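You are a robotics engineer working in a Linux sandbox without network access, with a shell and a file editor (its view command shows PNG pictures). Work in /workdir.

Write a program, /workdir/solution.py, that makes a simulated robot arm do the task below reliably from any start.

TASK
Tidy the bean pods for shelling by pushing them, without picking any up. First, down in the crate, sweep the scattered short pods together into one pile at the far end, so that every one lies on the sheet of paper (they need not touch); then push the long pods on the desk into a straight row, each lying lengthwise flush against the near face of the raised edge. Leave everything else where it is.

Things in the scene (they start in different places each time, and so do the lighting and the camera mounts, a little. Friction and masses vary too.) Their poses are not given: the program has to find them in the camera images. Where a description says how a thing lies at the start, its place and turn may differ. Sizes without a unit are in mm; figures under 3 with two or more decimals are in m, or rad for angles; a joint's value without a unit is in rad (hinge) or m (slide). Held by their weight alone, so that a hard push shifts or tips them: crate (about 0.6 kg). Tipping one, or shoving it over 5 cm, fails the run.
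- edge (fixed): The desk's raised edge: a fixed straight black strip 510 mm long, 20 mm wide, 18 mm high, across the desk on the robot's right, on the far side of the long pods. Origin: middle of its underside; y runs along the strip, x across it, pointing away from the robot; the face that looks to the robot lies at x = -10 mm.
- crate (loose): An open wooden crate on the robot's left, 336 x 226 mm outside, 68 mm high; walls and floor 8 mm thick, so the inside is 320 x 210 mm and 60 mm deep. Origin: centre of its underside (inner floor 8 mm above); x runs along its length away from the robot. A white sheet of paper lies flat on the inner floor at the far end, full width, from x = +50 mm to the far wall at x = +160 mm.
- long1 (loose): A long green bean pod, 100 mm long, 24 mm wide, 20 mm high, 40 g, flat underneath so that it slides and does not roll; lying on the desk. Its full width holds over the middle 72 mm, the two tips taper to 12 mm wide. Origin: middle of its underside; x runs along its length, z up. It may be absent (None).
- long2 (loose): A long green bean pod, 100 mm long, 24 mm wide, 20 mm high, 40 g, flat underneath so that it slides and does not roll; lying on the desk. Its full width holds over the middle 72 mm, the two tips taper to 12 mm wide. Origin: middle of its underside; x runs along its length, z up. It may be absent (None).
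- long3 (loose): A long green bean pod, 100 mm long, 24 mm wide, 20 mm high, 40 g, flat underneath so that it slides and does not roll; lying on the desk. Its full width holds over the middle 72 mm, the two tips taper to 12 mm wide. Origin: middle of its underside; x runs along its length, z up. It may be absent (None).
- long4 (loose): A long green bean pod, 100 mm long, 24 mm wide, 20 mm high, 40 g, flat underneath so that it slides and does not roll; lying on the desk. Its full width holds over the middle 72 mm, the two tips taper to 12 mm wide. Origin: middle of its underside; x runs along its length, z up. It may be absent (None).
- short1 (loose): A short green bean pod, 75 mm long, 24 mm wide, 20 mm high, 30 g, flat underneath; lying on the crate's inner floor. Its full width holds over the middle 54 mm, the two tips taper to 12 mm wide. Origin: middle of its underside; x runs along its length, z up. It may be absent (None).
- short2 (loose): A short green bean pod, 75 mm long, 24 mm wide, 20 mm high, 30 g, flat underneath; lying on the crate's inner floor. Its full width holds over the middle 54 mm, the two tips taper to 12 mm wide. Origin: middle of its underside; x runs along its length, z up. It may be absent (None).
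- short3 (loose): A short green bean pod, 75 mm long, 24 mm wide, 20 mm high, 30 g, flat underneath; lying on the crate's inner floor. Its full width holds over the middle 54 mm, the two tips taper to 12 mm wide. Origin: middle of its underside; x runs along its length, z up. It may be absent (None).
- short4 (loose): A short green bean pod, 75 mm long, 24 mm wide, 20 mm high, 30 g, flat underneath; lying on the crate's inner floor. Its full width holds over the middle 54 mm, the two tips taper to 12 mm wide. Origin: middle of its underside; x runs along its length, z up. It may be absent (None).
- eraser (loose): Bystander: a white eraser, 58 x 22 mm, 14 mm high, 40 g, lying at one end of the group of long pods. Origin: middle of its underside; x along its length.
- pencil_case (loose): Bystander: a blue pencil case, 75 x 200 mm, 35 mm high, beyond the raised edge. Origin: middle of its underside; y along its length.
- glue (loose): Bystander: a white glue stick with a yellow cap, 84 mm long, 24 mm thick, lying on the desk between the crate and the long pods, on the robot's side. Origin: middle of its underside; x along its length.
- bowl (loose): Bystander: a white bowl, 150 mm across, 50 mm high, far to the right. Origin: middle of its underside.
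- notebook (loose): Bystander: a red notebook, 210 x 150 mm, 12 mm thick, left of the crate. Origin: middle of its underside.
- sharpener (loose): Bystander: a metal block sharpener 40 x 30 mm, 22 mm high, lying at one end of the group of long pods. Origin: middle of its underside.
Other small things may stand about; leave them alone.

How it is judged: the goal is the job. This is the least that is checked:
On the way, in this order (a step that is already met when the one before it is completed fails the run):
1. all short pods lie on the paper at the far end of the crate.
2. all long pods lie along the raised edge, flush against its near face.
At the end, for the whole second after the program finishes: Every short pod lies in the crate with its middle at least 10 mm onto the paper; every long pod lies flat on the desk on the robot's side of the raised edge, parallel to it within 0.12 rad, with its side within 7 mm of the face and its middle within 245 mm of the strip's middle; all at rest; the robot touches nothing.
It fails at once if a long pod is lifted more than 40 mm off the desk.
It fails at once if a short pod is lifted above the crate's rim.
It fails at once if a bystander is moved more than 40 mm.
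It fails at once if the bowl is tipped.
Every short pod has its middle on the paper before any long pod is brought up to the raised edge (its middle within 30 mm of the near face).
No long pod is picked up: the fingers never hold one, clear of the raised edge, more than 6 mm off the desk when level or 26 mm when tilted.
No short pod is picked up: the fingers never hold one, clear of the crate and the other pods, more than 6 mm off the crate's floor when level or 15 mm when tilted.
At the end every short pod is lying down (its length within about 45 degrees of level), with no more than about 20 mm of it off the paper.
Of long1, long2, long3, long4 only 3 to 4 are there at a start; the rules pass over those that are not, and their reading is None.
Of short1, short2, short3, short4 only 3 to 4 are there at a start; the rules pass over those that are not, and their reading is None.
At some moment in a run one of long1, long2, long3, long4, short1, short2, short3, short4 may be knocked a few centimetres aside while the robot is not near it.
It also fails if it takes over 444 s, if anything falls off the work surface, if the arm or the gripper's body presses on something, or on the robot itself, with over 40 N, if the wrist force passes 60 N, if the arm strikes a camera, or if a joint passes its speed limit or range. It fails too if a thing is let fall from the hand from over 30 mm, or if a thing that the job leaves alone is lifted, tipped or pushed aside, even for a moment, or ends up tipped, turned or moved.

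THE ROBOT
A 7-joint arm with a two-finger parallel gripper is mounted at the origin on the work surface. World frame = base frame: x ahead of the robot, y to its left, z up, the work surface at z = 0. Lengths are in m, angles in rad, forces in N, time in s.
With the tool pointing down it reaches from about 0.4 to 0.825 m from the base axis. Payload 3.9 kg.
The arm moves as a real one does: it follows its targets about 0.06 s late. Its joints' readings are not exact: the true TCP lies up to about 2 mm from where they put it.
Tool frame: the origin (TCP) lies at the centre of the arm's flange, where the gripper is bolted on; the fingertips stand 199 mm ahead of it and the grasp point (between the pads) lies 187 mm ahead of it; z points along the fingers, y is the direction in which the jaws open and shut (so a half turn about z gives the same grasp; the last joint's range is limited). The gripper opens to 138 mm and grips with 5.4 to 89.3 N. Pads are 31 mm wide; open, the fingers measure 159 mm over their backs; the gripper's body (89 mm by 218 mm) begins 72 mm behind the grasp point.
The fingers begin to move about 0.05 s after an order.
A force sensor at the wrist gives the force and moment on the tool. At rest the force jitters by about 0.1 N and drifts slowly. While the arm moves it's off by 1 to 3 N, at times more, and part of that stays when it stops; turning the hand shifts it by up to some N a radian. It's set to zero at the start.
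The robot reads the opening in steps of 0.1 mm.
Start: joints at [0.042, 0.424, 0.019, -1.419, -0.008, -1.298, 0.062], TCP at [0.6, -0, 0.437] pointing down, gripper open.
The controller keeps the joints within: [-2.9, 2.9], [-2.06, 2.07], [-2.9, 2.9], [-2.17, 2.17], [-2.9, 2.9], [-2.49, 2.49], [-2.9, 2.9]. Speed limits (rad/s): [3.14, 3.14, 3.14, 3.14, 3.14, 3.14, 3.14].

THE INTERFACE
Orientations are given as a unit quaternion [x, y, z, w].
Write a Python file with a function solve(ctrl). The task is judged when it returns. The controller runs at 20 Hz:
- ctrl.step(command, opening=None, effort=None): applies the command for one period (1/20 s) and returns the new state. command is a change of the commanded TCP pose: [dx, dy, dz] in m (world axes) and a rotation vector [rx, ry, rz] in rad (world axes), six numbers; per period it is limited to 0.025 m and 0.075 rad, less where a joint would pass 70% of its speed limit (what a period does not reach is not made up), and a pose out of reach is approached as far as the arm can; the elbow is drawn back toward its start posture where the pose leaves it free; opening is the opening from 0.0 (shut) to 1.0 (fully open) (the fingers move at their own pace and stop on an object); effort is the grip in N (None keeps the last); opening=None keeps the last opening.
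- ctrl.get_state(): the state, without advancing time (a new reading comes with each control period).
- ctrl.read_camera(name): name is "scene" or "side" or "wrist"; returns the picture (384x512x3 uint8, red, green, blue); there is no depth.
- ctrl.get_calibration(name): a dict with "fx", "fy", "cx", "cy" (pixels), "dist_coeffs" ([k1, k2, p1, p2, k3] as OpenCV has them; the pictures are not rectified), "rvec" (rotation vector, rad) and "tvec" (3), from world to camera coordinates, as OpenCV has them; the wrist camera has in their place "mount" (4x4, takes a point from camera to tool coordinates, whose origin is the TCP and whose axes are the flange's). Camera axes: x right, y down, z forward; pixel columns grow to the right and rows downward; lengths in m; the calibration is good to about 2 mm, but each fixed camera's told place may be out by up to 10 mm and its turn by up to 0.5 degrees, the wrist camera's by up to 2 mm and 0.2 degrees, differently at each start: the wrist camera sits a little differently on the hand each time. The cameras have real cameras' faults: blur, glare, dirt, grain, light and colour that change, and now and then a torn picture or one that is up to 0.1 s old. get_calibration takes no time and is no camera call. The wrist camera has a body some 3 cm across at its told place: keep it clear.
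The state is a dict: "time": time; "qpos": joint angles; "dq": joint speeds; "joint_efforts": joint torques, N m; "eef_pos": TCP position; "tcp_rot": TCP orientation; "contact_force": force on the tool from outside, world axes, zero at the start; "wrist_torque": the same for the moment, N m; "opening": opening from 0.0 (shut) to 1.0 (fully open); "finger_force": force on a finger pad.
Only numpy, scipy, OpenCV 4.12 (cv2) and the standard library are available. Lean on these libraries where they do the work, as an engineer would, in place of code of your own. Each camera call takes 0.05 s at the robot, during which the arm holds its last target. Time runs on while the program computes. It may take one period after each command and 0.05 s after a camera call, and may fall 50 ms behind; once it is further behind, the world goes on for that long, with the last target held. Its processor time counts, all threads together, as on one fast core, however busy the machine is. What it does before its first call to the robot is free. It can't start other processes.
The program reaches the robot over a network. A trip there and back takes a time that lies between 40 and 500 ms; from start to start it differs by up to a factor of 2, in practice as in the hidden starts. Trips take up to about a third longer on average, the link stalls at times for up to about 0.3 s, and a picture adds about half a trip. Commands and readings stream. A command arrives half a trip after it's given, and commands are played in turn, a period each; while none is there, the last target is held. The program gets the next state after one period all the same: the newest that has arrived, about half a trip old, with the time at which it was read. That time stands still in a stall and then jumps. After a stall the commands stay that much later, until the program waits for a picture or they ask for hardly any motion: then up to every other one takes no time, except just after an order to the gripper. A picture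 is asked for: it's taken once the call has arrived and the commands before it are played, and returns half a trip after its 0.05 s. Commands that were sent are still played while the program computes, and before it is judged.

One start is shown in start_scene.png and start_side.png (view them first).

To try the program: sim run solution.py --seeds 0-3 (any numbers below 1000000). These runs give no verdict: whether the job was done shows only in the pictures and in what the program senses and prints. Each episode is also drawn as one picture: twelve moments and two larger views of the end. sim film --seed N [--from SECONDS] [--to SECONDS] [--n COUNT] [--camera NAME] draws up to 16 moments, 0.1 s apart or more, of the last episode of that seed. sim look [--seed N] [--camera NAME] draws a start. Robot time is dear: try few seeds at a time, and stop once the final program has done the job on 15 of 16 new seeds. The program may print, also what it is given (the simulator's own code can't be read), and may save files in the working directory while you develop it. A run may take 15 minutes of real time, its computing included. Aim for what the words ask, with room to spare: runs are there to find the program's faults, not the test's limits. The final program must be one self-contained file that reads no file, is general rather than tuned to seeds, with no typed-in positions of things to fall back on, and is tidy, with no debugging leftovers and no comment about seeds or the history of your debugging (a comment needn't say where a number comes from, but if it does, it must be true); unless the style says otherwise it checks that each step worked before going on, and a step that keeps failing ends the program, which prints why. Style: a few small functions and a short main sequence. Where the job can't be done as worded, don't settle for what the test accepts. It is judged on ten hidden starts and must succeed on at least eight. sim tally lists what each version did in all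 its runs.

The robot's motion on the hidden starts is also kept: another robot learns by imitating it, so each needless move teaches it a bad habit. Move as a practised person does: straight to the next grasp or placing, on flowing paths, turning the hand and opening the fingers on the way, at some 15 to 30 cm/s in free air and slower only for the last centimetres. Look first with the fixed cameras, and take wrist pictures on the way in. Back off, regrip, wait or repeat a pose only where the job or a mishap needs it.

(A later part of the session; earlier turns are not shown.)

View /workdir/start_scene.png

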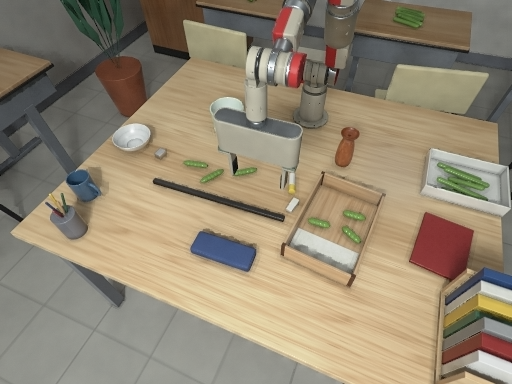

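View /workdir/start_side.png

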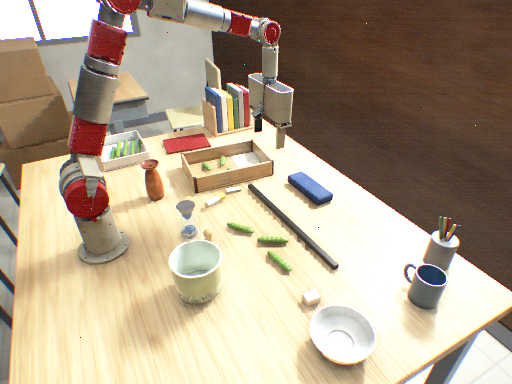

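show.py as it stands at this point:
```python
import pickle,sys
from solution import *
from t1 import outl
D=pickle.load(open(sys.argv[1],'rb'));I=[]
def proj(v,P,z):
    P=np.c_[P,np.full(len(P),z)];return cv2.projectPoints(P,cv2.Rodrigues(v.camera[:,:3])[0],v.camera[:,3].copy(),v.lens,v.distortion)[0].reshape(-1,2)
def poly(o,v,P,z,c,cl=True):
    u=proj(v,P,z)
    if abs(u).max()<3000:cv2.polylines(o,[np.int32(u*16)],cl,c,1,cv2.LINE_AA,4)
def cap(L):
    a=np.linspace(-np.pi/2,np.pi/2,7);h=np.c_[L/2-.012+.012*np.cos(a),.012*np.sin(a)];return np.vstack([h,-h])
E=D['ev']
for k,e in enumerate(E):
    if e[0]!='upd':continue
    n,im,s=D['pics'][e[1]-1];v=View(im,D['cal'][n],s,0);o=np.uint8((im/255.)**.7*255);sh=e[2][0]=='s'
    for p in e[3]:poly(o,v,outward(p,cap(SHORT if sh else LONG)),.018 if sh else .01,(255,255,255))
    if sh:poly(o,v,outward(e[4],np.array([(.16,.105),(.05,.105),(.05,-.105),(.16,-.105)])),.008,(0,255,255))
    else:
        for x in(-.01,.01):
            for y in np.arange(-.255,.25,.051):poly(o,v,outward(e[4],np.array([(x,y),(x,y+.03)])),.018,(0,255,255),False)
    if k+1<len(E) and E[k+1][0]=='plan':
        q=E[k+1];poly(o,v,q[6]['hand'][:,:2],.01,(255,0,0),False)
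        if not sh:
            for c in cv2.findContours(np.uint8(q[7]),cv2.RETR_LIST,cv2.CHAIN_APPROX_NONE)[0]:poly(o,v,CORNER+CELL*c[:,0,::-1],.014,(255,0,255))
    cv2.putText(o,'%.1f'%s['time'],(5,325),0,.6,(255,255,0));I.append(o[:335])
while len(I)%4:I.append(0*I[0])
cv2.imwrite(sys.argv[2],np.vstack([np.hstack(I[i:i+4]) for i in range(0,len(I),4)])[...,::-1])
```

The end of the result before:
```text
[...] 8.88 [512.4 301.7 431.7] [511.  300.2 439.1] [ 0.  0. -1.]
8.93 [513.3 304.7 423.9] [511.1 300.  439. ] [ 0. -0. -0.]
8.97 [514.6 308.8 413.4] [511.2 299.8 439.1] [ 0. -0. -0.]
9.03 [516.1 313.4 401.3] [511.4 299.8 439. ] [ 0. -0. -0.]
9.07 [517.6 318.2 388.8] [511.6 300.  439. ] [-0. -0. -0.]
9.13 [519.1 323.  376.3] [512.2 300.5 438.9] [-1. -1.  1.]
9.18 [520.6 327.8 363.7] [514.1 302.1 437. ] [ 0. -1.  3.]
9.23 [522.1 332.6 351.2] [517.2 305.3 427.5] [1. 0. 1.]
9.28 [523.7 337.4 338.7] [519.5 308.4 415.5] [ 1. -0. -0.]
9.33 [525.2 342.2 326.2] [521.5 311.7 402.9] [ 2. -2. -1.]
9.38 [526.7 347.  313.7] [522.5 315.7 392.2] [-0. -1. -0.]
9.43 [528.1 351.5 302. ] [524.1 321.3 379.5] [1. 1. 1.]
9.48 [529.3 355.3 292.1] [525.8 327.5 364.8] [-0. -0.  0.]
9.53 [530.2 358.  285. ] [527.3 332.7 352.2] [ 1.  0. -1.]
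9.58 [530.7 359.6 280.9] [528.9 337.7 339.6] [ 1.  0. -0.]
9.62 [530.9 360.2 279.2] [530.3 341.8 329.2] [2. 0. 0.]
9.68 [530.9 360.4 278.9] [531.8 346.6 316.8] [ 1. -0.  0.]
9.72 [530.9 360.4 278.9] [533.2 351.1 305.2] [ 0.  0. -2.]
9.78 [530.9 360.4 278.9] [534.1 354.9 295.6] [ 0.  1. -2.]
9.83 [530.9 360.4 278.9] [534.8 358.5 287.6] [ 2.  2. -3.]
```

```bash
cd /workdir; sed -i 's/^while len(I)%4/I=I[:int(sys.argv[3]) if len(sys.argv)>3 else 20]\nwhile len(I)%4/' show.py; python3 show.py d/r213202.pkl a.png 8;python3 show.py d/r187094.pkl b.png; python3 - <<'E'
import pickle,numpy as np
np.set_printoptions(suppress=True,precision=3,linewidth=200)
D=pickle.load(open('/workdir/d/r187094.pkl','rb'))
for e in D['ev']:
    if e[0]=='plan':print(e[5],e[6]['hand'][0],e[6]['opening'],e[6]['cost'],e[6]['clash'],e[3][e[5]])
P=np.array([.6,0,.4372]);L=[]
for c,s in D['log']:
    P=P+c[:3];L.append((round(s['time'],2),(P*1e3).round(1),(s['eef_pos']*1e3).round(1),s['contact_force'].round(),s['opening']))
for l in L[-22:]:print(*l)
E
```

View /workdir/a.png

View /workdir/b.png

```text
3 [0.436 0.311 0.214] 0.031000000000000003 0.875640591604949 [ 0.    -1.114  0.   ] [ 0.469  0.319 -1.357]
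3 [0.437 0.309 0.237] 0.031000000000000003 0.8739107053899877 [ 0.     0.    -1.161] [ 0.469  0.317 -1.334]
2 [ 0.454  0.178 -1.201] 0.0 1.8214128428357494 [ 0.   0.  -1.5] [ 0.48   0.188 -1.201]
1 [0.451 0.182 0.47 ] 0.031000000000000003 0.9025890869740772 [-1.423  0.     0.   ] [ 0.48   0.197 -1.1  ]
1 [ 0.455  0.179 -1.174] 0.0 1.7914893109496255 [-1.493  0.     0.   ] [ 0.481  0.19  -1.174]
1 [0.451 0.182 0.473] 0.031000000000000003 0.9005897308791093 [-1.424  0.     0.   ] [ 0.481  0.198 -1.097]
1 [ 0.455  0.179 -1.173] 0.0 1.7901200386026854 [-1.495  0.     0.   ] [ 0.481  0.19  -1.173]
1 [0.453 0.182 0.473] 0.031000000000000003 0.8966203901085952 [-1.45  0.    0.  ] [ 0.483  0.197 -1.098]
1 [ 0.454  0.179 -1.178] 0.0 1.7961410896493826 [-1.496  0.     0.   ] [ 0.48   0.19  -1.178]
1 [ 0.458  0.184 -1.097] 0.0 1.6932384185431115 [-1.292  0.     0.   ] [ 0.483  0.197 -1.097]
23.35 [453.2 180.2 279.4] [448.4 178.6 280.5] [-1. -0. -0.] 0.0029219363279546443
23.4 [453.2 180.1 279.4] [448.4 178.5 280.5] [-1. -0. -0.] 0.0029219363279546443
23.45 [453.2 180.1 279.4] [448.5 178.4 280.5] [-1.  0. -0.] 0.0029219363279546443
23.5 [453.2 180.1 279.4] [448.5 178.4 280.5] [-0. -0. -1.] 0.0029219363279546443
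23.55 [453.2 180.1 279.4] [448.5 178.3 280.5] [-1.  0. -0.] 0.0029219363279546443
23.6 [453.2 180.1 279.4] [448.5 178.4 280.5] [-0. -0. -0.] 0.0029219363279546443
23.65 [453.2 180.1 279.4] [448.5 178.5 280.5] [-1.  0. -0.] 0.0029219363279546443
23.7 [453.2 180.1 279.4] [448.7 178.6 280.6] [-1.  0. -1.] 0.0029219363279546443
24.16 [453.2 180.1 279.4] [452.7 179.9 279.5] [-1. -0. -0.] 0.0029219363279546443
24.21 [453.2 180.2 278.9] [452.8 179.9 279.4] [-1. -0. -0.] 0.0029219363279546443
24.26 [453.4 180.5 276.8] [452.9 179.9 279.4] [-0. -0. -0.] 0.0029219363279546443
24.31 [453.8 181.1 271.8] [453.  180.  279.4] [-0. -0. -0.] 0.0029219363279546443
24.36 [454.4 182.  263.6] [453.1 180.  279.3] [-1. -0. -0.] 0.0029219363279546443
24.41 [455.2 183.2 253.3] [453.3 180.2 279.1] [-1.  0. -1.] 0.0029219363279546443
24.46 [455.9 184.2 242.7] [453.7 180.4 278.8] [-1. -0.  0.] 0.0029219363279546443
24.51 [456.4 184.9 233.4] [454.7 181.1 277.3] [-1. -1.  1.] 0.0029219363279546443
24.56 [456.8 185.4 226. ] [456.9 182.8 273.1] [-1.  0.  2.] 0.0029219363279546443
24.61 [457.4 185.8 220.6] [458.9 184.7 265. ] [2. 1. 0.] 0.0029219363279546443
24.66 [458.6 186.4 217.2] [459.6 186.4 254.6] [-0.  1. -1.] 0.0029219363279546443
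24.71 [460.6 187.6 215.3] [459.6 187.5 243.8] [-0.  1. -1.] 0.0029219363279546443
24.76 [463.6 189.5 214.6] [459.6 188.3 234.3] [ 1.  1. -3.] 0.0029219363279546443
24.81 [467.6 192.1 214.4] [459.8 188.5 227.1] [-1.  3. 27.] 0.0029219363279546443
```

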